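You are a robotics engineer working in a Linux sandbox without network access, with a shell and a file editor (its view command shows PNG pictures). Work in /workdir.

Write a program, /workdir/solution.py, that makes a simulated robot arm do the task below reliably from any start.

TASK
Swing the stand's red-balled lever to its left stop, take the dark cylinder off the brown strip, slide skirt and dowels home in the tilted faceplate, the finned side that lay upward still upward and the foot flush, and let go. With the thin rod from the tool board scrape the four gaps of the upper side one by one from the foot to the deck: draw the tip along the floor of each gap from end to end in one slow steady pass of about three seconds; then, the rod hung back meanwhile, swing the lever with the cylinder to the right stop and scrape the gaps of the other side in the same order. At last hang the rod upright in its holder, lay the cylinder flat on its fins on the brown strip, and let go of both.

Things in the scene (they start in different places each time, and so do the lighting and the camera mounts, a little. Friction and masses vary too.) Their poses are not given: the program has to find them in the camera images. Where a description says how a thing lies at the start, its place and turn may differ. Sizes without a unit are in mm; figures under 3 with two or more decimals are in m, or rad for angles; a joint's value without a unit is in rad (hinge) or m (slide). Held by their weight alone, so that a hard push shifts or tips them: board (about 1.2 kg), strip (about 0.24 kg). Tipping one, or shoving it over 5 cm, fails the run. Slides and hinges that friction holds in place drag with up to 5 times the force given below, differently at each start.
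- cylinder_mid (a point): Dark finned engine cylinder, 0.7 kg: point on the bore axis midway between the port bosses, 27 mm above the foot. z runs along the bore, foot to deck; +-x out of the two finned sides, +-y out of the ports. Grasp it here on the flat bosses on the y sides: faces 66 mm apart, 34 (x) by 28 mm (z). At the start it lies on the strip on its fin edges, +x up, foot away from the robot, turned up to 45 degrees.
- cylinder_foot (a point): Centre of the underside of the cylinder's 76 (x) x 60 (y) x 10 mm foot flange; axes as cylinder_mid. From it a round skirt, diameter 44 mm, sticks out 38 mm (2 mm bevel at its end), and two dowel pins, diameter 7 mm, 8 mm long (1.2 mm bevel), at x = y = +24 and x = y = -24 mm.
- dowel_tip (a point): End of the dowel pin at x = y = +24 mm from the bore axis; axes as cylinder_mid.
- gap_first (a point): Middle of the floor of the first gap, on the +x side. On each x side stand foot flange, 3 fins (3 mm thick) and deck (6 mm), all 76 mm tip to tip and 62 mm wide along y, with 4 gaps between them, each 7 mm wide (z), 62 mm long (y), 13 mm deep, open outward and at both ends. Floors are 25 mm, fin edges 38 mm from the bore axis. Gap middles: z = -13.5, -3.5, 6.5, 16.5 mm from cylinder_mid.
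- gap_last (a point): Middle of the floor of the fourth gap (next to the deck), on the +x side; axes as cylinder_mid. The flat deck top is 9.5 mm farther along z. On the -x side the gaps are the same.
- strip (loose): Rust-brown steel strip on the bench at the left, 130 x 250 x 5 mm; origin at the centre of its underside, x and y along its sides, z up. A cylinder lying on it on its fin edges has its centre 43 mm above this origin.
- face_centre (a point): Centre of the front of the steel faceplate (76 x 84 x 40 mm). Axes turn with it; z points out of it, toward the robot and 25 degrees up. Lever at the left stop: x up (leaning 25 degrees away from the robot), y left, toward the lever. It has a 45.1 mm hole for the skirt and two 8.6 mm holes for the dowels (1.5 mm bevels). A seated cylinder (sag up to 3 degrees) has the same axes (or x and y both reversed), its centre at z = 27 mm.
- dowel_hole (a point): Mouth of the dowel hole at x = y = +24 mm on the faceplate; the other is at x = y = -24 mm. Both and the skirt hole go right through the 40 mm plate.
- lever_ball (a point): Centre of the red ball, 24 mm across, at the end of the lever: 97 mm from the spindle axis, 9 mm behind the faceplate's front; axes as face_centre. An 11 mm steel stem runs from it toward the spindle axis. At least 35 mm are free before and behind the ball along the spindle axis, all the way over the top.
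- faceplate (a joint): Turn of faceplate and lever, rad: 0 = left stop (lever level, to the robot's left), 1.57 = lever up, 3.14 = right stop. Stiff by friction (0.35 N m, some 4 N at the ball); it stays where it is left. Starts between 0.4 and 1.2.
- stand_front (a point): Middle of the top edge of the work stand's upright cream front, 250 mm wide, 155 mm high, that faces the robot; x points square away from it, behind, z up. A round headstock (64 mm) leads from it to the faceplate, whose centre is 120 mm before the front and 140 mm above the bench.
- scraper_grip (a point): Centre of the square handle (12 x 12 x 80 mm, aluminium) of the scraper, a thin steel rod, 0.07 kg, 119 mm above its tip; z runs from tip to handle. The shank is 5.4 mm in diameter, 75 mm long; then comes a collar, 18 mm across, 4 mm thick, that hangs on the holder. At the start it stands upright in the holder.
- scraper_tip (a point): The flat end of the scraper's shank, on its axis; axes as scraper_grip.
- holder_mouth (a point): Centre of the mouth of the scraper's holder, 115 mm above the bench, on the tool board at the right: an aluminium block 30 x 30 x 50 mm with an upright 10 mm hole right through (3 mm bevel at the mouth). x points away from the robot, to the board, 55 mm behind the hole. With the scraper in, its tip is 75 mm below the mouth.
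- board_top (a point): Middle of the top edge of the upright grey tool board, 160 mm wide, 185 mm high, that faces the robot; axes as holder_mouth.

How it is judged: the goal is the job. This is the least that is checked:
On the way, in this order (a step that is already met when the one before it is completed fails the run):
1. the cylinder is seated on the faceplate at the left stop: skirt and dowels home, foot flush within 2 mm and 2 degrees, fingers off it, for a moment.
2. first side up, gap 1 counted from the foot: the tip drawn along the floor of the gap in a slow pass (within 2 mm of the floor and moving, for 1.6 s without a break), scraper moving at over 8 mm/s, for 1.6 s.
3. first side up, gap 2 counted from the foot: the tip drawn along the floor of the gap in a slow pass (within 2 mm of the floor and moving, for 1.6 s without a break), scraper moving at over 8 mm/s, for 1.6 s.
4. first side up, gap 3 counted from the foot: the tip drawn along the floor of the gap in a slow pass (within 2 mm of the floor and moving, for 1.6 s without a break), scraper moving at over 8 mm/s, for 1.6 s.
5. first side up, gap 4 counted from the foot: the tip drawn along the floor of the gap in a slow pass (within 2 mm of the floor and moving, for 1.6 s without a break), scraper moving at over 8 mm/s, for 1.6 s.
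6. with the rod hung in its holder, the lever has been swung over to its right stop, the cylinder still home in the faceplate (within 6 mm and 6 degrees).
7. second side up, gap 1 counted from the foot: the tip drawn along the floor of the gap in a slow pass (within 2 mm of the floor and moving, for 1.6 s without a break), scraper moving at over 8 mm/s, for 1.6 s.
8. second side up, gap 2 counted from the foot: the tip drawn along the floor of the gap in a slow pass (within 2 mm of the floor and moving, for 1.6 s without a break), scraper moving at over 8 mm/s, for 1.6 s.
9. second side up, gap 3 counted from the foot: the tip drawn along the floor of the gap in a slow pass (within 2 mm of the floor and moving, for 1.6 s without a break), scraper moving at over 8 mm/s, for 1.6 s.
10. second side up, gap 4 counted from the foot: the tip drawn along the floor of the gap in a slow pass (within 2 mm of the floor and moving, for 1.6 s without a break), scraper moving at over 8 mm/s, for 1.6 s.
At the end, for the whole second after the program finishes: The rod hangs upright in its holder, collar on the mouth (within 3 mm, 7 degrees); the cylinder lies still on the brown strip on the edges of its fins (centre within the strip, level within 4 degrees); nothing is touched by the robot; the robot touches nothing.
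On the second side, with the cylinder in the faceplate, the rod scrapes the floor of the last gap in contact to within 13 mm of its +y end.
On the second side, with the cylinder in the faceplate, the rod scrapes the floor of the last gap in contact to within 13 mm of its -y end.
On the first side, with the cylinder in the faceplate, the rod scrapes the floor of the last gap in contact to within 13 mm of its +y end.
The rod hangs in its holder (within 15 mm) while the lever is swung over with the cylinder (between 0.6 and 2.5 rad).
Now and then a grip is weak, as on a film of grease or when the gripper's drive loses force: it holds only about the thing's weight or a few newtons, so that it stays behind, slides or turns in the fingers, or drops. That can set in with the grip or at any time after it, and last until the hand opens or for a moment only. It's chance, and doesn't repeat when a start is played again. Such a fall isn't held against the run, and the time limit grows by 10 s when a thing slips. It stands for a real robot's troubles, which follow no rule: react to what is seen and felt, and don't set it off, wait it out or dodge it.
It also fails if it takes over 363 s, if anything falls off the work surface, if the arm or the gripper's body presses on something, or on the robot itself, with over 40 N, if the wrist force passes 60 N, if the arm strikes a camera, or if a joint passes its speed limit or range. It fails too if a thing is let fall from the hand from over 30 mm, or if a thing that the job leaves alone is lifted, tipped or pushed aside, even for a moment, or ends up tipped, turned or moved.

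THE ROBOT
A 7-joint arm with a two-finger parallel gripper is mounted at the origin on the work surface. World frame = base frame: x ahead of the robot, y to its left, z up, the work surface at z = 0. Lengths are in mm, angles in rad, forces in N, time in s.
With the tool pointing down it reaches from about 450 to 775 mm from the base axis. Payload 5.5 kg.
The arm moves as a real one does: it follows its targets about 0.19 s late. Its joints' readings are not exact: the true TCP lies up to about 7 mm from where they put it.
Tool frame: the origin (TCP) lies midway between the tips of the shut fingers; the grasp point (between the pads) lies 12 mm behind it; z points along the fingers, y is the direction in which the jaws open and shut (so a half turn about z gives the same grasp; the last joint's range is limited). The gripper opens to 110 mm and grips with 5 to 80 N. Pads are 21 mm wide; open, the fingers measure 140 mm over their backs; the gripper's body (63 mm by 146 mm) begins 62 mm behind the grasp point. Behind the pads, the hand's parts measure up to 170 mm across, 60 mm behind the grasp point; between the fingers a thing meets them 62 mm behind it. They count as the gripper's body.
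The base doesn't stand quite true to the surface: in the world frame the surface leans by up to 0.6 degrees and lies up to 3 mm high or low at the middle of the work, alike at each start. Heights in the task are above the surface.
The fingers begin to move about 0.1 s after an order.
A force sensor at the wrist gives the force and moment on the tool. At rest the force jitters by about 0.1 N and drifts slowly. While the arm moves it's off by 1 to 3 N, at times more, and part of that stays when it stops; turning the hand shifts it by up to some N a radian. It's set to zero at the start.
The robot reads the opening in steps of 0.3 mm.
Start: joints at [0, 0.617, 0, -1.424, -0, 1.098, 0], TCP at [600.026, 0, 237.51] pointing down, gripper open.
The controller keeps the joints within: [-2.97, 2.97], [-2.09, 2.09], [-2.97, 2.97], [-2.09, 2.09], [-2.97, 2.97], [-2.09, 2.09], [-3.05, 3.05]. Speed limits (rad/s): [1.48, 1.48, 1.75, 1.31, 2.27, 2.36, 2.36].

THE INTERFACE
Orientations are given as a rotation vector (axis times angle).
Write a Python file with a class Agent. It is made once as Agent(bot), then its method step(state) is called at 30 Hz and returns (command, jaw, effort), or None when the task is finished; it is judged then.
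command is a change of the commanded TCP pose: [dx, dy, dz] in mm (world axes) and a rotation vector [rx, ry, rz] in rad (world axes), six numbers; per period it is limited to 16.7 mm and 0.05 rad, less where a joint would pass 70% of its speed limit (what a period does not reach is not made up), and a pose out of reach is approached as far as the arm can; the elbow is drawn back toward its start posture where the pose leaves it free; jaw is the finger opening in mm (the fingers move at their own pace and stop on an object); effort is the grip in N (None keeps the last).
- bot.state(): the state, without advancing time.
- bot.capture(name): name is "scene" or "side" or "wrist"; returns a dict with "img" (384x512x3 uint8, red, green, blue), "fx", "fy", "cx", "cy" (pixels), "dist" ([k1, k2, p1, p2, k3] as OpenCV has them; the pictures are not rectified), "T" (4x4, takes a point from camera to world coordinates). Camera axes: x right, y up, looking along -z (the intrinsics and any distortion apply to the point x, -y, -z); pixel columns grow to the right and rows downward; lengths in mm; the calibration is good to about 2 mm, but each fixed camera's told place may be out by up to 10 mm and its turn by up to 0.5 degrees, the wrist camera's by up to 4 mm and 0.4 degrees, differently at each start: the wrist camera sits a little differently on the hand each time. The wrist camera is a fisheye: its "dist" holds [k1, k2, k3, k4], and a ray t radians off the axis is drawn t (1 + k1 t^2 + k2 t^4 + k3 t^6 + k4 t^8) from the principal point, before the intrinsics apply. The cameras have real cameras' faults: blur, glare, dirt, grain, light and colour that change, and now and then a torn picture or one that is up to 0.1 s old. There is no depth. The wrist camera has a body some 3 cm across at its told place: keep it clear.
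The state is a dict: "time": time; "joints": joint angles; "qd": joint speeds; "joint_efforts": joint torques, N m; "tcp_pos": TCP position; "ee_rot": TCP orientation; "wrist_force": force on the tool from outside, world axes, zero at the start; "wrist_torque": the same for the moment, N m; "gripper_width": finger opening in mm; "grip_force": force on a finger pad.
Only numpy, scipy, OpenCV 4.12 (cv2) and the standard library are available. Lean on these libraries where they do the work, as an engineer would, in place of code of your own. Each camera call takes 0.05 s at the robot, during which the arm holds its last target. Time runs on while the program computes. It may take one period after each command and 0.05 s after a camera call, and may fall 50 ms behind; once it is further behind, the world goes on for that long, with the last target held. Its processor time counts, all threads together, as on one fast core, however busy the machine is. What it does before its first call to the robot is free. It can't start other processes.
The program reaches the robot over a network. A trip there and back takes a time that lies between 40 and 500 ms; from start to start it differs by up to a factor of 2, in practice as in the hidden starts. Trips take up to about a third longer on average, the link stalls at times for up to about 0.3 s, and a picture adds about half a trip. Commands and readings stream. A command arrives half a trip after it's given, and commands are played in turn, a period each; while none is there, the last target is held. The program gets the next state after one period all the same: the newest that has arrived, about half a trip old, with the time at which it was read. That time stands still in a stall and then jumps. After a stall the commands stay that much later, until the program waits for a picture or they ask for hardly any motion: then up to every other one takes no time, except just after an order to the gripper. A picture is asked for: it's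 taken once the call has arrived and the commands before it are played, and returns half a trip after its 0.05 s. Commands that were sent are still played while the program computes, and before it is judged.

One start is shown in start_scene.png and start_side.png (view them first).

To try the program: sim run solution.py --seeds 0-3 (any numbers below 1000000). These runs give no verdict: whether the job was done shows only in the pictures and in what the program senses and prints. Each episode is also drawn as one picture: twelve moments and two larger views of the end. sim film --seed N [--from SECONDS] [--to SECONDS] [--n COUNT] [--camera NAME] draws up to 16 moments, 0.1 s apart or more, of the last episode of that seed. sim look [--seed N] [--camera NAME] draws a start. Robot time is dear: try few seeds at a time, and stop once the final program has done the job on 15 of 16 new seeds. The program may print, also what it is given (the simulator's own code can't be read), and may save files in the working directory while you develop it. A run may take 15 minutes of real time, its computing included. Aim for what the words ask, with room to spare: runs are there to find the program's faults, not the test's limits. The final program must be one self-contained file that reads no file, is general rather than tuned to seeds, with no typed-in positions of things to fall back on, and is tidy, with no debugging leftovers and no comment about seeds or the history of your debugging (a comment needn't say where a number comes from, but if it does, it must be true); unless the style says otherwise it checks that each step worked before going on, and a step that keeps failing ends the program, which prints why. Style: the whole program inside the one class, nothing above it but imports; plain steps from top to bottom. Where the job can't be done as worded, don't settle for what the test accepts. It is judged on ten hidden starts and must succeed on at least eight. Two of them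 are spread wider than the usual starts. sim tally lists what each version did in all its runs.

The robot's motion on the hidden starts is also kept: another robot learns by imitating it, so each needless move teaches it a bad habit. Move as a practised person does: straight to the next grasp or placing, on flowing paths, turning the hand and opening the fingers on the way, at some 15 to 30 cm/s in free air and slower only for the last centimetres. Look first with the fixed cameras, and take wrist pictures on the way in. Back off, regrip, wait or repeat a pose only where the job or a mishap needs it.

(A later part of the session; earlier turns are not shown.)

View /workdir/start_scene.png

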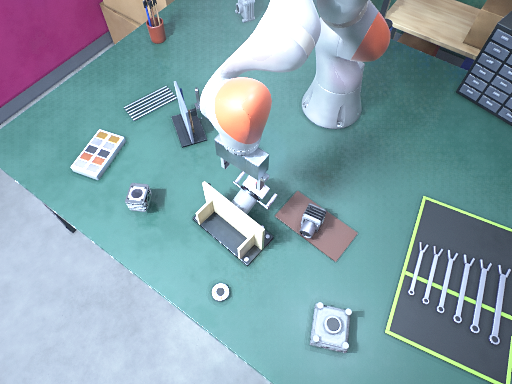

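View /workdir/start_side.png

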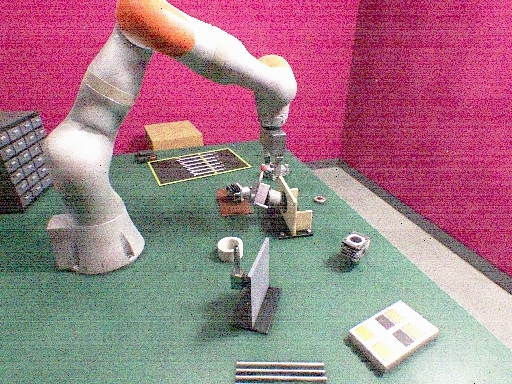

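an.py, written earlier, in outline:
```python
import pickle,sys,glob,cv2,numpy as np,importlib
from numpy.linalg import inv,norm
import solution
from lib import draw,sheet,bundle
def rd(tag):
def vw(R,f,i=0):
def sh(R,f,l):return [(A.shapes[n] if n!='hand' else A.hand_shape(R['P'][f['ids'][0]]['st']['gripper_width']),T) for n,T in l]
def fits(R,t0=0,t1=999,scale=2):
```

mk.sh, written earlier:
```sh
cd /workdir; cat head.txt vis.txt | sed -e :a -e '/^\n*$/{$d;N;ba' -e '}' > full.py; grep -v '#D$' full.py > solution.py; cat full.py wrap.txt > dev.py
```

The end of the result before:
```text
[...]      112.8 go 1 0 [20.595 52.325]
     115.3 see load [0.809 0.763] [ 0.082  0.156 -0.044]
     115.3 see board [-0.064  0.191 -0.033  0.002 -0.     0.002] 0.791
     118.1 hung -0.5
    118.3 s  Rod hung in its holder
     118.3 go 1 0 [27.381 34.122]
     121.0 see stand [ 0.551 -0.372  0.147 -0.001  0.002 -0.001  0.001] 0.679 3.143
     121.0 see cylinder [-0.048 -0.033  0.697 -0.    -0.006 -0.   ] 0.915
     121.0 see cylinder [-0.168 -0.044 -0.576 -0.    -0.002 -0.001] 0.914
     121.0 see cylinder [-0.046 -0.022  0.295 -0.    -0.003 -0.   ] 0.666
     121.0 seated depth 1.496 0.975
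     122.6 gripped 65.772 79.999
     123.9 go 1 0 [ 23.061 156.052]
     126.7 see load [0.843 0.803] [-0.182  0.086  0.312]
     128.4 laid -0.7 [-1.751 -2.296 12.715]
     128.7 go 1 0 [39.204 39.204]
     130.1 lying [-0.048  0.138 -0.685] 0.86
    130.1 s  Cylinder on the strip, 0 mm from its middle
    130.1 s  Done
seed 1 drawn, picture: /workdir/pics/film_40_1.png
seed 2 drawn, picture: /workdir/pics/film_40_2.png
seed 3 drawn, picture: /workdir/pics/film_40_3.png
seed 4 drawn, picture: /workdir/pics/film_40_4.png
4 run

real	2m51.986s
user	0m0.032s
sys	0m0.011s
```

```bash
cd /workdir; awk '/^seed 2/,/^seed 3/' o1.txt | awk '$1>38.6' | grep -E " s  |seated|laid|hung|swung" ; python3 - <<'E'
from an import *
for t in (1045688,1059157,1059680,1056820):
    R=rd(t);on=False
    for s,T,j,l in R['L']:
        g=s['grip_force']
        if j==0 and not on:on=True;seq=[];t0=s['time']
        if on:
            seq.append(g)
            if j!=0:
                on=False;seq=np.array(seq);i=np.argmax(seq>45);print(t,round(t0,1),len(seq),seq[i+3:].min().round() if len(seq)>i+3 else '',seq.max().round(),end=' | ')
    print()
trace(rd(1045688),40.2,42.6,3);trace(rd(1056820),14.5,23,6);trace(rd(1056820),126.6,128.8,3)
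E
```

```text
     38.7 s  Cylinder seated, pushed with 14 N
      45.5 seated depth 0.241 0.936
     51.4 s  Gap 1 scraped: 2.9 s without a break, floor at 24.6 mm, 2.1 to 4.3 N
     56.6 s  Gap 2 scraped: 2.9 s without a break, floor at 24.2 mm, 1.9 to 4.2 N
     61.8 s  Gap 3 scraped: 2.9 s without a break, floor at 23.9 mm, 1.9 to 4.3 N
     67.1 s  Gap 4 scraped: 2.9 s without a break, floor at 23.4 mm, 2.2 to 4.3 N
      72.2 hung -0.917
     72.4 s  Rod hung in its holder
      82.6 swung 3.197 [-0.256 -2.134  2.813] 11.533 16.148 22.62
     82.8 s  Lever at the right stop
      88.7 seated depth -0.01 0.951
     94.8 s  Gap 1 scraped: 2.9 s without a break, floor at 24.7 mm, 2.7 to 5.9 N
    100.0 s  Gap 2 scraped: 2.9 s without a break, floor at 24.2 mm, 2.1 to 4.2 N
    105.3 s  Gap 3 scraped: 2.9 s without a break, floor at 23.8 mm, 2.1 to 4.6 N
    110.6 s  Gap 4 scraped: 2.9 s without a break, floor at 23.5 mm, 1.9 to 4.3 N
     115.8 hung -1.25
    116.0 s  Rod hung in its holder
     118.5 seated depth 0.665 1.009
     124.6 laid 1.05 [ 0.343 -2.198 11.182]
    126.1 s  Cylinder on the strip, 1 mm from its middle
    126.1 s  Done
1045688 4.5 99 50.0 50.0 | 1045688 12.0 282 80.0 80.0 | 1045688 25.8 35 80.0 80.0 | 1045688 30.6 34 80.0 80.0 | 1045688 35.5 35 80.0 80.0 | 1045688 40.3 70 34.0 80.0 | 1045688 46.0 69 53.0 80.0 | 1045688 51.6 34 80.0 80.0 | 
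1059157 4.4 93 50.0 50.0 | 1059157 11.4 252 80.0 80.0 | 1059157 23.8 33 80.0 80.0 | 1059157 28.3 33 80.0 80.0 | 1059157 32.9 31 80.0 80.0 | 1059157 37.4 25 80.0 80.0 | 1059157 42.9 841 70.0 70.0 | 1059157 76.2 191 50.0 50.0 | 1059157 86.1 852 70.0 70.0 | 1059157 119.8 137 80.0 80.0 | 
1059680 4.2 139 50.0 50.0 | 1059680 12.9 261 80.0 80.0 | 1059680 25.5 32 80.0 80.0 | 1059680 29.9 32 80.0 80.0 | 1059680 34.3 31 80.0 80.0 | 1059680 38.7 31 80.0 80.0 | 1059680 43.1 31 80.0 80.0 | 1059680 47.5 31 80.0 80.0 | 
1056820 4.5 119 50.0 50.0 | 1056820 13.1 277 80.0 80.0 | 1056820 26.6 33 80.0 80.0 | 1056820 31.4 69 40.0 80.0 | 1056820 36.9 33 80.0 80.0 | 1056820 42.8 864 70.0 70.0 | 1056820 77.5 191 50.0 50.0 | 1056820 87.6 870 70.0 70.0 | 1056820 122.4 173 80.0 80.0 | 
40.21 [-357.58 -140.12 -311.15] err [ 0.02 -0.   -0.49] F [-0.61  0.45  0.01] M [ 0.01 -0.61  0.02] w91.9 g0
40.31 [-357.58 -140.12 -311.15] err [ 0.01 -0.   -0.17] F [-0.84  0.27 -0.11] M [ 0.02 -0.61  0.  ] w76.2 g0
40.40 [-357.58 -140.12 -311.15] err [ 0.02  0.   -0.06] F [-0.69  0.01 -0.06] M [ 0.02 -0.6   0.03] w69.3 g0
40.50 [-357.68 -140.12 -311.14] err [ 0.12  0.05 -0.03] F [-0.29  0.83 -0.91] M [-0.1  -0.53  0.07] w65.8 g80
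40.61 [-357.98 -140.12 -311.14] err [ 0.42  0.05 -0.03] F [-0.12  1.   -0.99] M [-0.15 -0.51  0.06] w65.8 g80
40.71 [-358.28 -140.12 -311.14] err [ 0.73  0.05 -0.02] F [-0.14  1.12 -0.48] M [-0.17 -0.51  0.1 ] w65.8 g36
40.80 [-358.58 -140.12 -311.13] err [ 1.01  0.05 -0.02] F [ 1.01  1.17 -1.14] M [-0.19 -0.29  0.11] w65.8 g34
40.91 [-358.88 -140.11 -311.13] err [ 1.16  0.07 -0.02] F [ 1.97  1.45 -1.76] M [-0.23 -0.09  0.12] w65.8 g34
41.01 [-359.17 -140.09 -311.14] err [1.22 0.08 0.  ] F [ 1.89  1.7  -1.22] M [-0.27 -0.07  0.12] w65.8 g34
41.11 [-359.47 -140.09 -311.14] err [1.26 0.07 0.03] F [ 2.27  1.48 -0.58] M [-0.26 -0.04  0.1 ] w65.8 g34
41.21 [-359.77 -140.09 -311.14] err [1.27 0.06 0.04] F [ 2.23  1.19 -0.29] M [-0.25 -0.03  0.1 ] w65.8 g34
41.31 [-360.07 -140.09 -311.13] err [1.28 0.07 0.05] F [ 2.01  1.3  -0.32] M [-0.24 -0.04  0.09] w65.8 g34
41.41 [-360.37 -140.08 -311.13] err [1.28 0.07 0.05] F [ 2.28  1.32 -0.16] M [-0.24 -0.04  0.11] w65.8 g34
41.51 [-360.67 -140.08 -311.12] err [1.28 0.07 0.05] F [ 2.28  1.31 -0.14] M [-0.23 -0.04  0.09] w65.8 g34
41.60 [-360.97 -140.08 -311.12] err [1.31 0.06 0.05] F [ 2.15  1.37 -0.15] M [-0.25 -0.04  0.1 ] w65.8 g34
41.71 [-361.27 -140.08 -311.11] err [1.29 0.07 0.05] F [ 2.28  1.5  -0.04] M [-0.25 -0.04  0.11] w65.8 g34
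41.81 [-361.57 -140.08 -311.11] err [1.28 0.07 0.05] F [ 2.52  1.46 -0.14] M [-0.23 -0.04  0.09] w65.8 g34
41.91 [-361.87 -140.08 -311.11] err [1.28 0.07 0.05] F [ 2.56  1.27 -0.18] M [-0.23 -0.04  0.1 ] w65.8 g34
42.01 [-362.17 -140.08 -311.1 ] err [1.28 0.07 0.05] F [ 2.36  1.33 -0.08] M [-0.23 -0.05  0.1 ] w65.8 g34
42.11 [-362.47 -140.08 -311.1 ] err [1.28 0.07 0.05] F [ 2.47  1.3  -0.02] M [-0.22 -0.04  0.09] w65.8 g34
42.21 [-362.77 -140.08 -311.09] err [1.29 0.06 0.05] F [ 2.34  1.23 -0.13] M [-0.23 -0.05  0.1 ] w65.8 g34
42.31 [-363.07 -140.08 -311.09] err [1.28 0.06 0.05] F [ 2.14  1.07 -0.33] M [-0.22 -0.04  0.1 ] w65.8 g34
42.40 [-362.57 -140.08 -311.1 ] err [0.51 0.06 0.06] F [ 2.5   1.15 -0.04] M [-0.21 -0.03  0.08] w65.8 g34
42.51 [-362.57 -140.08 -311.1 ] err [0.18 0.07 0.07] F [ 2.09  1.3  -0.11] M [-0.22 -0.04  0.07] w65.8 g34
14.50 [-393.44  155.69 -210.04] err [ 1.54 76.55 34.52] F [-0.89 -0.91  4.54] M [-0.05 -0.14 -0.02] w65.8 g80
14.70 [-374.47  121.   -254.23] err [ 2.77 79.11 30.28] F [-0.88  0.36  7.77] M [-0.   -0.34 -0.  ] w65.8 g80
14.90 [-354.1    84.92 -295.38] err [ 4.72 80.65 26.27] F [-4.01  0.71  7.48] M [-0.   -0.55  0.  ] w65.8 g80
15.10 [-337.71   53.3  -324.44] err [ 7.86 74.36 17.19] F [-2.89  0.95  6.66] M [-0.01 -0.77 -0.  ] w65.8 g80
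15.30 [-334.1    44.39 -330.19] err [ 5.98 39.39  4.78] F [-4.12 -0.03  4.97] M [ 0.09 -0.98  0.02] w65.8 g80
15.50 [-334.1    44.33 -330.18] err [1.48 8.98 0.5 ] F [-3.6  -1.53  5.86] M [ 0.18 -1.15  0.02] w65.8 g80
15.70 [-334.34   44.33 -330.19] err [0.4  1.11 0.21] F [-3.05 -0.33  5.88] M [ 0.04 -1.14  0.01] w65.8 g80
16.13 [-343.38   44.3  -330.65] err [ 9.78 -0.84 -0.02] F [-2.91  0.16  5.87] M [-0.   -1.12  0.01] w65.8 g80
16.33 [-347.23   44.3  -330.67] err [ 9.85 -0.52  0.03] F [-3.15  0.15  6.15] M [-0.   -1.11  0.01] w65.8 g80
16.53 [-348.13   44.3  -330.67] err [ 3.53 -0.08  0.18] F [-3.7  -0.04  6.  ] M [-0.02 -1.19  0.  ] w65.8 g80
16.73 [-349.03   44.3  -330.67] err [ 1.81 -0.02  0.2 ] F [-3.42  0.12  6.21] M [-0.02 -1.15  0.01] w65.8 g80
16.93 [-349.93   44.3  -330.68] err [ 1.52 -0.01  0.2 ] F [-3.14  0.21  5.7 ] M [-0.01 -1.14 -0.01] w65.8 g80
17.13 [-350.7    44.3  -330.68] err [ 1.44 -0.01  0.21] F [-0.32 -0.01  5.48] M [-0.02 -0.63 -0.05] w65.8 g80
17.33 [-350.69   44.08 -330.8 ] err [1.1  0.18 0.44] F [ 9.1  -0.29  3.76] M [ 0.08  1.19 -0.12] w65.8 g80
17.53 [-350.45   43.93 -331.01] err [0.76 0.27 0.69] F [13.3   0.72  2.85] M [-0.14  2.   -0.2 ] w65.8 g80
17.73 [-350.19   43.8  -331.23] err [0.51 0.34 0.8 ] F [10.88  2.25  5.08] M [-0.43  1.7  -0.26] w65.8 g80
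17.93 [-350.04   43.66 -331.45] err [0.4  0.33 0.84] F [6.72 1.56 7.36] M [-0.24  0.94 -0.17] w65.8 g80
18.13 [-350.5    43.65 -331.48] err [0.3  0.1  0.37] F [-3.16  0.15  5.94] M [-0.   -1.14  0.  ] w65.8 g80
18.33 [-351.4    43.65 -331.48] err [1.21 0.01 0.22] F [-3.26  0.11  6.06] M [ 0.   -1.13  0.  ] w65.8 g80
18.53 [-352.3    43.65 -331.48] err [ 1.45 -0.01  0.2 ] F [-3.36 -0.04  5.74] M [-0.   -1.14 -0.  ] w65.8 g80
18.73 [-353.2    43.65 -331.48] err [ 1.48 -0.01  0.2 ] F [-3.18  0.09  6.  ] M [-0.   -1.13  0.01] w65.8 g80
18.93 [-354.1    43.65 -331.48] err [ 1.48 -0.01  0.2 ] F [-3.03  0.08  5.85] M [-0.01 -1.14  0.  ] w65.8 g80
19.13 [-355.     43.65 -331.49] err [ 1.49 -0.01  0.2 ] F [-3.16  0.22  6.35] M [-0.01 -1.12  0.  ] w65.8 g80
19.33 [-355.9    43.65 -331.49] err [ 1.49 -0.01  0.2 ] F [-3.15 -0.13  5.81] M [-0.01 -1.14  0.02] w65.8 g80
19.53 [-358.55   43.65 -331.49] err [ 3.24 -0.01  0.21] F [-2.94  0.17  5.9 ] M [-0.01 -1.14 -0.  ] w65.8 g80
19.73 [-362.95   43.65 -331.5 ] err [ 6.44 -0.01  0.21] F [-2.64  0.09  6.09] M [-0.01 -1.11 -0.  ] w65.8 g80
19.93 [-367.35   43.65 -331.51] err [ 7.33 -0.01  0.21] F [-3.04  0.43  5.79] M [-0.01 -1.13  0.01] w65.8 g80
20.13 [-371.75   43.64 -331.52] err [ 7.44 -0.01  0.21] F [-3.19  0.46  5.94] M [-0.01 -1.14  0.01] w65.8 g80
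20.33 [-376.15   43.64 -331.53] err [ 7.46 -0.01  0.22] F [-2.91  0.22  5.8 ] M [-0.02 -1.15 -0.  ] w65.8 g80
20.53 [-379.06   43.64 -331.54] err [ 5.97 -0.01  0.22] F [-3.14 -0.12  5.87] M [-0.01 -1.12  0.  ] w65.8 g80
20.73 [-380.94   43.64 -331.54] err [ 3.89 -0.01  0.22] F [-3.04  0.06  5.94] M [-0.01 -1.15 -0.  ] w65.8 g80
20.93 [-382.41   43.64 -331.55] err [ 2.82 -0.01  0.22] F [-2.85  0.12  6.12] M [ 0.   -1.15  0.  ] w65.8 g80
21.13 [-383.57   43.64 -331.55] err [ 2.17 -0.01  0.22] F [-2.6   0.32  5.92] M [ 0.01 -1.14 -0.  ] w65.8 g80
21.33 [-384.47   43.64 -331.55] err [ 1.69 -0.02  0.22] F [-2.79  0.02  6.18] M [ 0.02 -1.13  0.01] w65.8 g80
21.53 [-385.18   43.64 -331.55] err [ 1.31 -0.02  0.22] F [-2.86 -0.1   6.07] M [ 0.04 -1.13  0.01] w65.8 g80
21.73 [-385.78   43.64 -331.55] err [ 1.07 -0.03  0.22] F [-2.93 -0.04  6.1 ] M [ 0.05 -1.13 -0.  ] w65.8 g80
21.93 [-386.38   43.64 -331.56] err [ 0.99 -0.03  0.22] F [-2.7  -0.16  5.65] M [ 0.07 -1.13  0.02] w65.8 g80
22.13 [-386.98   43.64 -331.56] err [ 0.98 -0.04  0.22] F [-2.75 -0.11  5.94] M [ 0.08 -1.13  0.02] w65.8 g80
22.33 [-387.58   43.64 -331.56] err [ 0.98 -0.05  0.22] F [-3.07 -0.27  5.98] M [ 0.09 -1.11  0.02] w65.8 g80
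22.53 [-388.18   43.64 -331.56] err [ 1.12 -0.05  0.25] F [ 0.94 -0.22  5.06] M [ 0.1  -0.46 -0.1 ] w65.8 g80
22.73 [-388.93   42.64 -331.25] err [1.4  0.05 0.31] F [ 9.96 -0.98  2.59] M [ 0.16  1.08 -0.33] w65.8 g80
126.68 [-432.72  295.94  -60.07] err [ 0.18 -0.13 -1.3 ] F [-0.12 -0.1   7.06] M [ 0.    0.06 -0.01] w65.8 g80
126.78 [-432.48  296.09  -51.63] err [ 0.08 -0.09 -9.74] F [-0.14 -0.15  7.  ] M [0.   0.06 0.  ] w65.8 g80
126.88 [-432.34  296.18  -43.31] err [  0.01  -0.05 -17.99] F [-0.31 -0.24  6.65] M [-0.01  0.07  0.  ] w65.8 g80
126.98 [-432.34  296.18  -38.61] err [ -0.07   0.   -20.72] F [-0.49  0.03  5.7 ] M [0.   0.05 0.01] w65.8 g80
127.08 [-432.33  296.18  -36.19] err [ -0.02  -0.01 -17.9 ] F [-0.51  0.47  6.17] M [-0.    0.07 -0.  ] w65.8 g80
127.18 [-432.33  296.17  -35.37] err [  0.14  -0.07 -11.17] F [-0.47 -0.    8.31] M [-0.01  0.08  0.01] w65.8 g80
127.28 [-432.33  296.17  -35.02] err [ 0.21 -0.13 -6.18] F [-0.57 -0.23  7.9 ] M [-0.01  0.06  0.01] w65.8 g80
127.38 [-432.33  296.17  -34.67] err [ 0.24 -0.14 -3.15] F [-0.49 -0.1   7.36] M [0.   0.05 0.  ] w65.8 g80
127.48 [-432.33  296.17  -34.32] err [ 0.24 -0.14 -1.77] F [-0.27 -0.08  7.37] M [-0.01  0.06  0.01] w65.8 g80
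127.58 [-432.33  296.17  -33.97] err [ 0.22 -0.13 -1.27] F [-0.14 -0.09  7.06] M [-0.02  0.06  0.01] w65.8 g80
127.68 [-432.33  296.17  -33.62] err [ 0.21 -0.13 -1.1 ] F [-0.31 -0.    6.95] M [-0.02  0.06 -0.  ] w65.8 g80
127.78 [-432.33  296.17  -33.27] err [ 0.21 -0.13 -1.04] F [-0.41  0.06  6.93] M [-0.02  0.05  0.01] w65.8 g80
127.88 [-432.33  296.17  -32.92] err [ 0.2  -0.13 -1.02] F [-0.12 -0.19  6.88] M [-0.01  0.05  0.01] w65.8 g80
127.98 [-432.33  296.17  -32.57] err [ 0.2  -0.13 -1.01] F [-0.34 -0.16  6.93] M [-0.01  0.06  0.  ] w65.8 g80
128.08 [-432.33  296.17  -32.22] err [ 0.2  -0.13 -1.01] F [-0.25  0.03  7.12] M [-0.    0.06  0.  ] w65.8 g80
128.18 [-432.33  296.17  -31.87] err [ 0.2  -0.12 -1.01] F [-0.34 -0.14  7.12] M [-0.01  0.06  0.01] w65.8 g80
128.28 [-432.33  296.17  -31.52] err [ 0.2  -0.13 -1.01] F [-0.35 -0.02  6.98] M [-0.02  0.06 -0.  ] w65.8 g80
128.38 [-432.33  296.17  -31.17] err [ 0.19 -0.13 -1.04] F [-0.28 -0.69  3.87] M [0.02 0.09 0.01] w65.8 g80
128.48 [-432.33  296.17  -32.22] err [ 0.09 -0.06  0.14] F [  2.33  -2.8  -11.81] M [ 0.09  0.7  -0.06] w65.8 g80
128.58 [-432.33  296.17  -32.22] err [-0.02  0.03  0.23] F [  4.49  -4.19 -24.65] M [ 0.13  1.14 -0.09] w65.8 g80
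128.68 [-432.33  296.17  -32.22] err [-0.04  0.05  0.15] F [-0.2  -0.4  -1.36] M [-0.01 -0.02  0.01] w66.1 g0
128.78 [-432.33  296.17  -33.92] err [-0.01  0.01  1.87] F [-0.03 -0.23 -0.18] M [ 0.02 -0.   -0.01] w87.0 g0
```

```bash
cd /workdir && cat mk.sh wrap.txt && wc head.txt vis.txt && sed -n 1,420p head.txt
```

```bash
cd /workdir && sed -n 421,900p head.txt
```

```bash
cd /workdir && cat vis.txt; cat an.py
```

```text
cd /workdir; cat head.txt vis.txt | sed -e :a -e '/^\n*$/{$d;N;ba' -e '}' > full.py; grep -v '#D$' full.py > solution.py; cat full.py wrap.txt > dev.py


import pickle, time, traceback, os
np.set_printoptions(precision=3, suppress=True, linewidth=200)
Base = Agent
class Agent(Base):
    def put(s, k, x):
        pickle.dump((k, x), s.f); s.f.flush()
    def __init__(s, bot):
        s.nl = s.np = 0; s.f = None
        class B:
            def capture(_, n):
                c = bot.capture(n); c['id'] = s.np; s.np += 1
                if s.f is None:
                    tag = int(c['T'][0, 3] * 1000); print('tag', tag)
                    p = f'/workdir/d/run_{tag}.pkl'
                    if os.path.exists(p): os.rename(p, f'/workdir/d/old_{tag}_{int(time.time())}.pkl')
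                    s.f = open(p, 'wb')
                s.put('P', dict(c, name=n, st=bot.state(), k=s.nl)); return c
            def state(_): return bot.state()
        Base.__init__(s, B())
    def say(s, *w):
        s.put('M', (s.nl, [str(x) if isinstance(x, Exception) else x for x in w])); print(f'{s.state["time"]:6.1f}', *[round(x, 3) if isinstance(x, float) else x for x in w])
    def fit(s, views, place, sigma, others=(), reach=12, start=None):
        r = Base.fit(s, views, place, sigma, others, reach, start)
        nm = lambda sh: next((k for k, v in s.shapes.items() if v is sh), 'hand')
        s.put('F', dict(ids=[v['id'] for v in views], Ts=[v['T'] for v in views], hand=views[0].get('hand'), things=[(nm(a), T) for a, T in place(r[0])], prior=[(nm(a), T) for a, T in place(r[0]*0)],
                           others=[(nm(a), T) for a, T in list(others) + views[0]['robot']], score=r[1], t=s.state['time'], sigma=sigma))
        return r
    def step(s, st):
        try: r = Base.step(s, st)
        except Exception: print(traceback.format_exc()); r = None
        s.put('L', (st, s.target, s.jaw, s.load)); s.nl += 1
        return r
 1031  6536 54663 head.txt
  303  2130 16937 vis.txt
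 1334  8666 71600 total
from collections import deque
from itertools import product

import cv2
import numpy as np
from numpy.linalg import inv, norm
from scipy.ndimage import uniform_filter1d
from scipy.spatial.transform import Rotation


class Agent:
    """Seats an engine cylinder in a work stand, scrapes its fin gaps on both sides and clears up.

    The job is a generator that yields one command per period. Things are found by fitting edge
    models to the pictures; the last millimetres are felt with the wrist sensor.
    Poses are 4x4 matrices in mm.
    """

    DT = 1 / 30
    GAPS = (-13.5, -3.5, 6.5, 16.5)     # middles of the gaps along the bore
    FLOOR, FIN_TOP = 25.0, 38.0         # from the bore axis
    PASS_END, BESIDE = 29.0, 38.0       # along a gap: where a pass ends, and clear of the fins
    ROD_GRIP = 110.0                    # from the rod's tip to where it is held
    SENSOR = 199.0                      # from the force sensor to the TCP

    class Mishap(Exception):
        """A step went wrong and may be tried again."""

    def __init__(self, bot):
        cv2.setNumThreads(1)
        self.bot = bot
        self.random = np.random.default_rng(0)
        self.build_shapes()
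        self.states, self.stale = deque(maxlen=200), 0
        self.jaw, self.effort = 110.0, 40.0
        self.mount = None               # wrist camera in the tool frame
        self.things = {}                # name -> pose of all that stands or lies about
        self.load = self.held = None    # name of the thing in the hand, its pose in the tool frame
        self.wary = False               # whether a weakening grip interrupts the step
        self.regrasp = False            # whether the load must be put down and taken anew
        self.missing = None             # name and last known pose of a thing that fell
        self.track = None               # between two gaps: where the tip is, and the floor's height
        self.exit = (0, 0, 0)           # the way out of where the hand is; the next move starts with it
        self.job = self.run()

    def step(self, state):
        self.state = state
        self.stale += 1
        if not self.states or state['time'] > self.states[-1]['time']:
            self.states.append(state)
            self.stale = 0
        self.dt = self.DT if self.stale < 2 else 0.0    # feeling the way pauses while the link stalls
        try:
            return next(self.job, None)
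        except RuntimeError as reason:
            self.report(f'Stopped: {reason}')
            return None

    # ------------------------------------------------------------------ the job

    def run(self):
        self.target = self.tcp()
        yield from self.persist(self.survey)
        yield from self.persist(self.swing_lever, 0.0)
        yield from self.persist(self.mount_cylinder)
        yield from self.scrape_side()
        yield from self.persist(self.swing_lever, np.pi)
        yield from self.scrape_side()
        yield from self.persist(self.put_cylinder_away)
        self.report('Done')

    def scrape_side(self):
        for gap in range(len(self.GAPS)):
            yield from self.persist(self.scrape_gap, gap)
        yield from self.persist(self.put_rod_away)

    def persist(self, step, *args):
        """Do a step; after a mishap put things in order and try again, but not for ever."""
        for attempt in range(8):
            try:
                if attempt:
                    yield from self.recover()
                return (yield from step(*args))
            except self.Mishap as mishap:
                self.report(f'Mishap in {step.__name__}: {mishap}')
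                reason = mishap
        raise RuntimeError(f'{step.__name__} keeps failing: {reason}')

    def require(self, condition, complaint):
        if not condition:
            raise self.Mishap(complaint)

    def report(self, text):
        print(f'{self.state["time"]:5.1f} s  {text}')

    def survey(self):
        """Find the stand, its lever, the strip and the cylinder from the start pose."""
        scene, side, wrist = (self.picture(name) for name in ('scene', 'side', 'wrist'))
        self.calibrate(wrist)
        stand, score = self.find('stand', [scene, wrist], [wrist], self.yaws(-30, 30, 5),
                                 self.grid((500, 820), (-200, 240), 12), 12, (8, 8, 3, .006, .006, .05))
        self.require(score > 0.35, 'the stand is not seen')
        self.things['stand'] = stand
        self.align(scene)
        self.align(side)
        self.set_lever(self.ball_angle([scene, side, wrist], 0.3, 1.3))
        self.find_strip_and_cylinder(scene)
        self.side_view = side
        self.say('stand', stand[:3, 3], score, self.angle)  #D
        yield self.command(self.target)

    # ------------------------------------------------------------------ the lever

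    def swing_lever(self, stop):
        """Take the ball, follow its circle until the stop is felt, and let go."""
        yield from self.go(self.at_ball(self.angle, 55), jaw=50)
        view = yield from self.look()
        self.see_stand(view, with_lever=False)
        self.set_lever(self.ball_angle([view], max(self.angle - 1, 0), min(self.angle + 1, np.pi)))
        self.require(self.see_stand(view, lever_doubt=0.05) > 0.35, 'the lever is not seen')
        yield from self.travel([self.at_ball(self.angle, above) for above in (35, 12, 0)], (150, 150, 70))
        yield from self.grip(24, 50)
        sense, face = 1 if stop else -1, self.face()
        zero, give, angle, rate, drags, felt = self.force(3), np.zeros(3), self.angle, 0.0, [0.0] * 12, False
        while not felt and sense * (angle - stop) < 0.11 and self.gripping(24):
            x, y, _ = self.apply(inv(face) @ self.tcp(), (0, 0, -12))
            along = face[:3, :3] @ (y, -x, 0) * sense / np.hypot(x, y)
            force = self.force() - zero
            if norm(force) > 40:
                break
            give += 0.15 * self.DT * self.soften(force - along * (force @ along), 3)
            drags.append(-force @ along)
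            drag, left = np.median(drags[-12:-4]), sense * (stop - angle)
            felt = left < 0.04 and drags[-1] > drag + 4 and drag > 2
            creep = 0.0008 * min(drag, 15) * abs(angle - self.angle)    # the ball lags in the pads as it spins
            rate = min(rate + 2 * self.DT, 0.9, 0.027 + np.sqrt(2 * max(left + creep - 0.03, 0)))
            angle += sense * rate * (self.DT if left > 0.1 else self.dt)
            yield self.command(self.pose(give) @ self.at_ball(angle))
        self.say('swung', angle, give, np.median(drags), drags[-1], self.state['gripper_width'])  #D
        self.jaw = 50
        yield self.command(self.pose(give) @ self.at_ball(angle - sense * 0.02))
        yield from self.release(50)
        self.exit = face[:3, 0] * 35
        self.set_lever(stop if felt else np.clip(angle - sense * 0.3, 0, np.pi))
        self.require(felt, 'the lever did not reach its stop')
        self.report(f'Lever at the {"right" if stop else "left"} stop')

    def at_ball(self, angle, above=0.0):
        """Hand pose for the ball, the jaws along the spindle so that the ball can turn in them."""
        return self.face() @ self.axes((97 * np.sin(angle) - 12 + above, 97 * np.cos(angle), -9),
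                                       (0, 0, -1), (-1, 0, 0))

    # ------------------------------------------------------------------ the cylinder

    def mount_cylinder(self):
        yield from self.grasp_cylinder()
        if not self.in_faceplate(self.load_pose()):
            yield from self.offer_cylinder()
        yield from self.push_home()

    def put_cylinder_away(self):
        yield from self.grasp_cylinder()
        if self.in_faceplate(self.load_pose()):
            yield from self.draw_out()
        yield from self.lay_cylinder()
        yield from self.go(self.target)
        view = yield from self.look()
        self.see_lying(view, 'cylinder')
        on_strip = inv(self.things['strip']) @ self.things['cylinder']
        self.require(abs(on_strip[2, 0]) > 0.997 and (abs(on_strip[:2, 3]) < (45, 100)).all(),
                     'the cylinder does not lie on the strip')
        self.report(f'Cylinder on the strip, {norm(on_strip[:2, 3]):.0f} mm from its middle')

    def grasp_cylinder(self):
        """Take the cylinder, from the faceplate or from where it lies."""
        seated = self.in_faceplate(self.things['cylinder'])
        grasp, width = self.cylinder_grasp()
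        yield from self.go(self.backed(self.things['cylinder'] @ grasp, 80), jaw=min(width + 26, 110))
        view = yield from self.look()
        if seated:
            self.see_seated(view)
        else:
            self.see_lying(view, 'cylinder')
            self.see(view, 'strip', (5, 5, 2, .004, .004, .02))
        yield from self.reach_in(self.things['cylinder'] @ grasp)
        self.unloaded = self.force(1)
        yield from self.grip(width, 80, None if 'board' in self.things else self.find_board)
        self.hold('cylinder', grasp, width)
        self.exit = (0, 0, 0 if seated else 40)

    def cylinder_grasp(self):
        """The most natural free grasp (in the cylinder's frame) that can also lay it on its fins."""
        T = self.things['cylinder']
        options = []
        for angle, flip in product(np.radians(np.arange(-60, 61, 10)), (0, np.pi)):
            tool = self.pose((0, 0, 12), (0, 0, flip))
            bosses = self.pose((-1, 0, -5), (0, angle, 0)) @ self.axes((0, 0, 0), (0, 1, 0), (-1, 0, 0)) @ tool
            ends = self.pose((0, 0, -19.5), (0, 0, angle)) @ self.axes((17, 0, 0), (0, 0, 1), (-1, 0, 0)) @ tool
            options += [(abs(angle) + flip, bosses, 66), (5 + abs(abs(angle) - 0.8), ends, 91)]
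        for margin in (12, 6, 1):
            for _, grasp, width in sorted(options, key=lambda option: option[0]):
                hand = T @ grasp
                if (hand[2, 2] < -0.5
                        and self.free([hand, self.backed(hand, 40), self.backed(hand, 80)], width + 26, margin, 'cylinder')
                        and self.place_on_strip(inv(grasp), margin) is not None):
                    return grasp, width
        raise RuntimeError('the cylinder lies where it cannot be grasped')

    def place_on_strip(self, held, margin):
        """A pose on the strip at which the hand can lay the cylinder down, or None."""
        for yaw, y in product((0, 20, -20, 45, -45, 90, -90, 135, -135, 180), (0, 35, -35, 70)):
            place = self.things['strip'] @ self.pose((0, y, 0), (0, 0, np.radians(yaw))) @ self.lying
            hand = place @ inv(held)
            if self.free([hand, self.pose((0, 0, 60)) @ hand], 92, margin, 'cylinder', loaded=False):
                return place
        return None

    def offer_cylinder(self):
        """Carry the cylinder to the faceplate and line its skirt up with the hole."""
        def hand(depth):
            return self.seat() @ self.pose((0, 0, depth)) @ inv(self.held)

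        def usable():
            return (self.held[0, 2] > 0.9 and norm(self.held[:3, 3] - (5, 0, -13)) < 12
                    and self.free([hand(0), hand(55)], 90, 3, loaded=False))

        self.regrasp = self.wary = True
        self.require(usable(), 'the cylinder must be taken anew')
        yield from self.go(hand(55))
        view = yield from self.look()
        self.see_load(view)
        self.require(usable(), 'the cylinder has moved in the fingers')
        self.see_stand(view, lever_doubt=0.003)
        yield from self.travel([hand(46), hand(41)], (70, 30), 0.15)

    def push_home(self):
        """Slide the cylinder in, giving way to the hole, until the foot bears; then let go."""
        self.wary, self.regrasp = False, True
        seat = self.seat()
        at = inv(seat) @ self.target @ self.held
        zero, twist, touched, blocked, firm = self.force(4), self.torque(4), False, 0.0, 0
        for _ in range(450):
            depth = at[2, 3]
            touched = touched or depth < 33 or depth < 40 and norm(self.torque() - twist) > 120
            if not touched:
                zero, twist = zero + 0.15 * (self.force(8) - zero), twist + 0.15 * (self.torque(8) - twist)
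            pivot = -65 if depth > 32 else (-92 - depth) / 2      # the skirt's end, then its engaged middle
            lever = self.tcp()[:3, :3] @ (self.apply(self.held, (0, 0, pivot)) + (0, 0, self.SENSOR))
            force = self.force() - zero
            moment = (self.torque() - twist - np.cross(lever, force)) @ seat[:3, :3]
            force = force @ seat[:3, :3]
            shift, spin = 0.17 * self.soften(force * (1, 1, 0), 1.0), np.zeros(3)
            if depth > 32:
                if force[2] > 3:                                  # on the rim: move away from the contact
                    away = np.array([moment[1], -moment[0], 0])
                    shift = 1.3 * away / max(norm(away), 12 * force[2])
                speed = 4.5 if force[2] < 1.5 else 0.15 * (7 - force[2])
            else:
                spin = np.clip(8e-5 * self.soften(moment * (1, 1, 0), 120), -0.03, 0.03)
                top = np.clip(3 + 1.2 * (depth - 3) + 3 * max(depth - 10, 0), 3, 22)
                speed = top if force[2] < 5 else 0.25 * (16 - force[2])
                if 3.5 < depth < 10 and force[2] > 9:             # on the dowels: rock about the bore
                    blocked += self.dt
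                    spin[2] = 0.025 * blocked * np.cos(2.5 * blocked)
            firm = firm + 1 if force[2] > 12 and depth < 3.5 else 0
            if firm > 1 or depth < -5 or blocked > 5 or norm(force) > 40:
                break
            at = (self.pose((shift - (0, 0, speed)) * self.dt) @ at
                  @ self.pose((0, 0, pivot), spin * self.dt) @ self.pose((0, 0, -pivot)))
            yield self.command(seat @ at @ inv(self.held))
        self.say('seated', at[:3, 3], self.turn(at), force, blocked)  #D
        yield self.command(self.pose(seat[:3, 2] * 0.5) @ self.target)
        self.require(firm > 1, 'the foot does not bear on the faceplate')
        gap = self.see_depth(self.picture('wrist'))
        self.require(gap < 3, 'the cylinder is not home')
        yield from self.release(90)
        self.things['cylinder'] = self.seat() @ self.sagged
        self.exit = seat[:3, 0] * 60
        self.report(f'Cylinder seated, pushed with {force[2]:.0f} N')

    def draw_out(self):
        """Take the cylinder's weight and draw it out of the faceplate."""
        up, _, axis = self.face()[:3, :3].T
        start, give, out = self.target, 0.5 * up, self.depth(self.load_pose())
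        first, zero = out, self.unloaded + (0, 0, -7.2)
        self.regrasp = True
        while out < 43:
            self.wary = out < 21
            force = self.force() - zero
            if 18 < out < 21 and out - first > 12:
                self.require(force @ up < 4.5, 'the grip does not carry the cylinder')
            give += 0.17 * self.DT * self.soften(force - axis * (force @ axis), 1.5)
            out += self.DT * min(8 + 3 * (out - first), 28 if out < 21 else 60)
            yield self.command(self.pose(give + axis * (out - first)) @ start)
        self.exit = axis * 18

    def lay_cylinder(self):
        """Carry the cylinder to the strip, lower it until it rests on its fins, and let go."""
        def hand(height):
            return self.pose((0, 0, height)) @ place @ inv(self.held)

        def choose():
            for margin in (15, 6, 1):
                found = self.place_on_strip(self.held, margin)
                if found is not None:
                    return found
            upright = self.axes(self.things['strip'][:3, 3], (0, 1, 0), (0, 0, -1)) @ self.held
            upright[2, 3] += 5 - min((upright[:3, :3] @ p[:3])[2] - p[3] for p in self.probes['cylinder']) - upright[2, 3]
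            return upright

        self.wary, self.regrasp = False, True
        place = choose()
        yield from self.go(hand(30), into=(0, 0, 20))
        view = yield from self.look()
        if self.see_load(view) > 3:
            place = choose()
        zero = self.force(3)
        yield from self.travel([hand(15), hand(8), hand(3.5)], (100, 70, 25), 0.15)
        height = yield from self.lower(hand, 3.5, -12, 3.5, zero, 3.5)
        self.say('laid', height, self.force() - zero)  #D
        yield from self.release(min(self.width + 26, 110))
        self.exit = -self.target[:3, 2] * 85

    def lower(self, hand, height, lowest, speed, zero, limit):
        """Lower hand(height) until something bears on it, and take back the overshoot."""
        while height > lowest:
            if (self.force() - zero)[2] > limit:
                yield self.command(hand(height + 0.3 * speed))
                break
            height -= speed * self.dt
            yield self.command(hand(height))
        return height

    # ------------------------------------------------------------------ the rod

    def take_rod(self):
        """Take the rod out of its holder; one that has fallen is first hung back."""
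        if not self.hangs(self.things['rod']):
            yield from self.pick_up_rod()
            yield from self.hang_rod()
        grasp = self.pose((0, 0, self.ROD_GRIP - 12), (0, np.pi, 0))
        yield from self.go(self.in_holder(85) @ grasp, jaw=38)
        view = yield from self.look()
        self.see_board(view)
        self.see_hanging(view)
        yield from self.reach_in(self.things['rod'] @ grasp)
        yield from self.grip(12, 70)
        self.hold('rod', grasp, 12)
        self.exit = self.things['board'][:3, 2] * 135

    def in_holder(self, height, yaw=0.0):
        """Pose of the rod in or above its holder; at yaw 0 it is turned as for scraping."""
        board = self.things['board']
        return (self.axes(self.apply(board, (0, 0, 40 + height)), -self.face()[:3, 2], board[:3, 2])
                @ self.pose(r=(0, 0, yaw)))

    def hangs(self, rod):
        x, y, z = (inv(self.things['board']) @ rod)[:3, 3]
        return np.hypot(x, y) < 15 and z > 25 and rod[2, 2] > 0.9

    def at_gap(self, height, y, z):
        """Hand pose that puts the rod's tip at this place on the seated cylinder."""
        return self.things['cylinder'] @ self.axes((height, y, z), (0, 0, -1), (1, 0, 0)) @ inv(self.held)

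    def scrape_gap(self, gap):
        """Enter a gap from its open end, feel for the floor and draw the tip along it."""
        z = self.GAPS[gap]
        if self.load is None:
            yield from self.take_rod()
        self.wary, self.regrasp = True, False
        if self.track is None:
            yield from self.go(self.at_gap(self.FIN_TOP + 8, -self.BESIDE - 3, z), into=self.face()[:3, 0] * 30)
            view = yield from self.look()
            self.regrasp = self.see_load(view) > 8
            self.require(not self.regrasp, 'the rod has moved in the fingers')
            self.see_seated(view)
            sense, height, shift, path = 1, self.FLOOR + 3, 0.0, []
        else:
            sense, floor, last, shift = self.track
            height, path = floor + 1.7, [self.at_gap(floor + 2, -sense * self.BESIDE, last + shift)]
        self.track, self.exit = None, self.face()[:3, 0] * 35
        axes, y = self.things['cylinder'][:3, :3], -sense * self.BESIDE
        yield from self.travel(path + [self.at_gap(height, y, z + shift)], 45, 0.2)

        zero, touching = self.force(4), False
        while not touching:
            force = (self.force() - zero) @ axes
            if -sense * force[1] > 5 or abs(force[2]) > 12:
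                yield from self.travel([self.at_gap(height, -sense * self.BESIDE, z + shift)], 45, 0.1)
                raise self.Mishap('the tip does not enter the gap')
            self.regrasp = height < self.FLOOR - 6
            self.require(not self.regrasp, 'the floor is not felt')
            y = sense * min(sense * y + 18 * self.dt, -self.PASS_END)
            touching = sense * y == -self.PASS_END and force[0] > 1.5
            shift += 0.4 * self.DT * self.soften(force[2:], 1)[0]
            height -= 2 * self.dt
            yield self.command(self.at_gap(height, y, z + shift))

        height, periods, record = height + 0.25, 96, []
        start = height
        for _ in range(periods):
            force = (self.force() - zero) @ axes
            record.append((self.state['time'], sense * self.state['tcp_pos'] @ axes[:, 1], force[0]))
            height += 0.2 * self.DT * (force[0] - 3.5)
            shift += 0.4 * self.DT * self.soften(force[2:], 1)[0]
            y += sense * 2 * self.PASS_END / periods
            yield self.command(self.at_gap(height, y, z + shift))
        self.say('pass', start, height, shift, np.array(record)[::8, 2].round(1), force)  #D

        held = self.held
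        self.regrasp = self.see_load(self.picture('wrist')) > 3
        self.require(not self.regrasp, 'the rod has moved in the fingers')
        self.held = held
        steady, pressed = self.steady_time(record), np.array(record)[:, 2]
        self.require(steady > 1.8 and (pressed > 0.7).mean() > 0.9, 'the pass was broken')
        self.track = (-sense, height, z, shift)
        self.report(f'Gap {gap + 1} scraped: {steady:.1f} s without a break, floor at {height:.1f} mm, '
                    f'{pressed.min():.1f} to {pressed.max():.1f} N')

    @staticmethod
```

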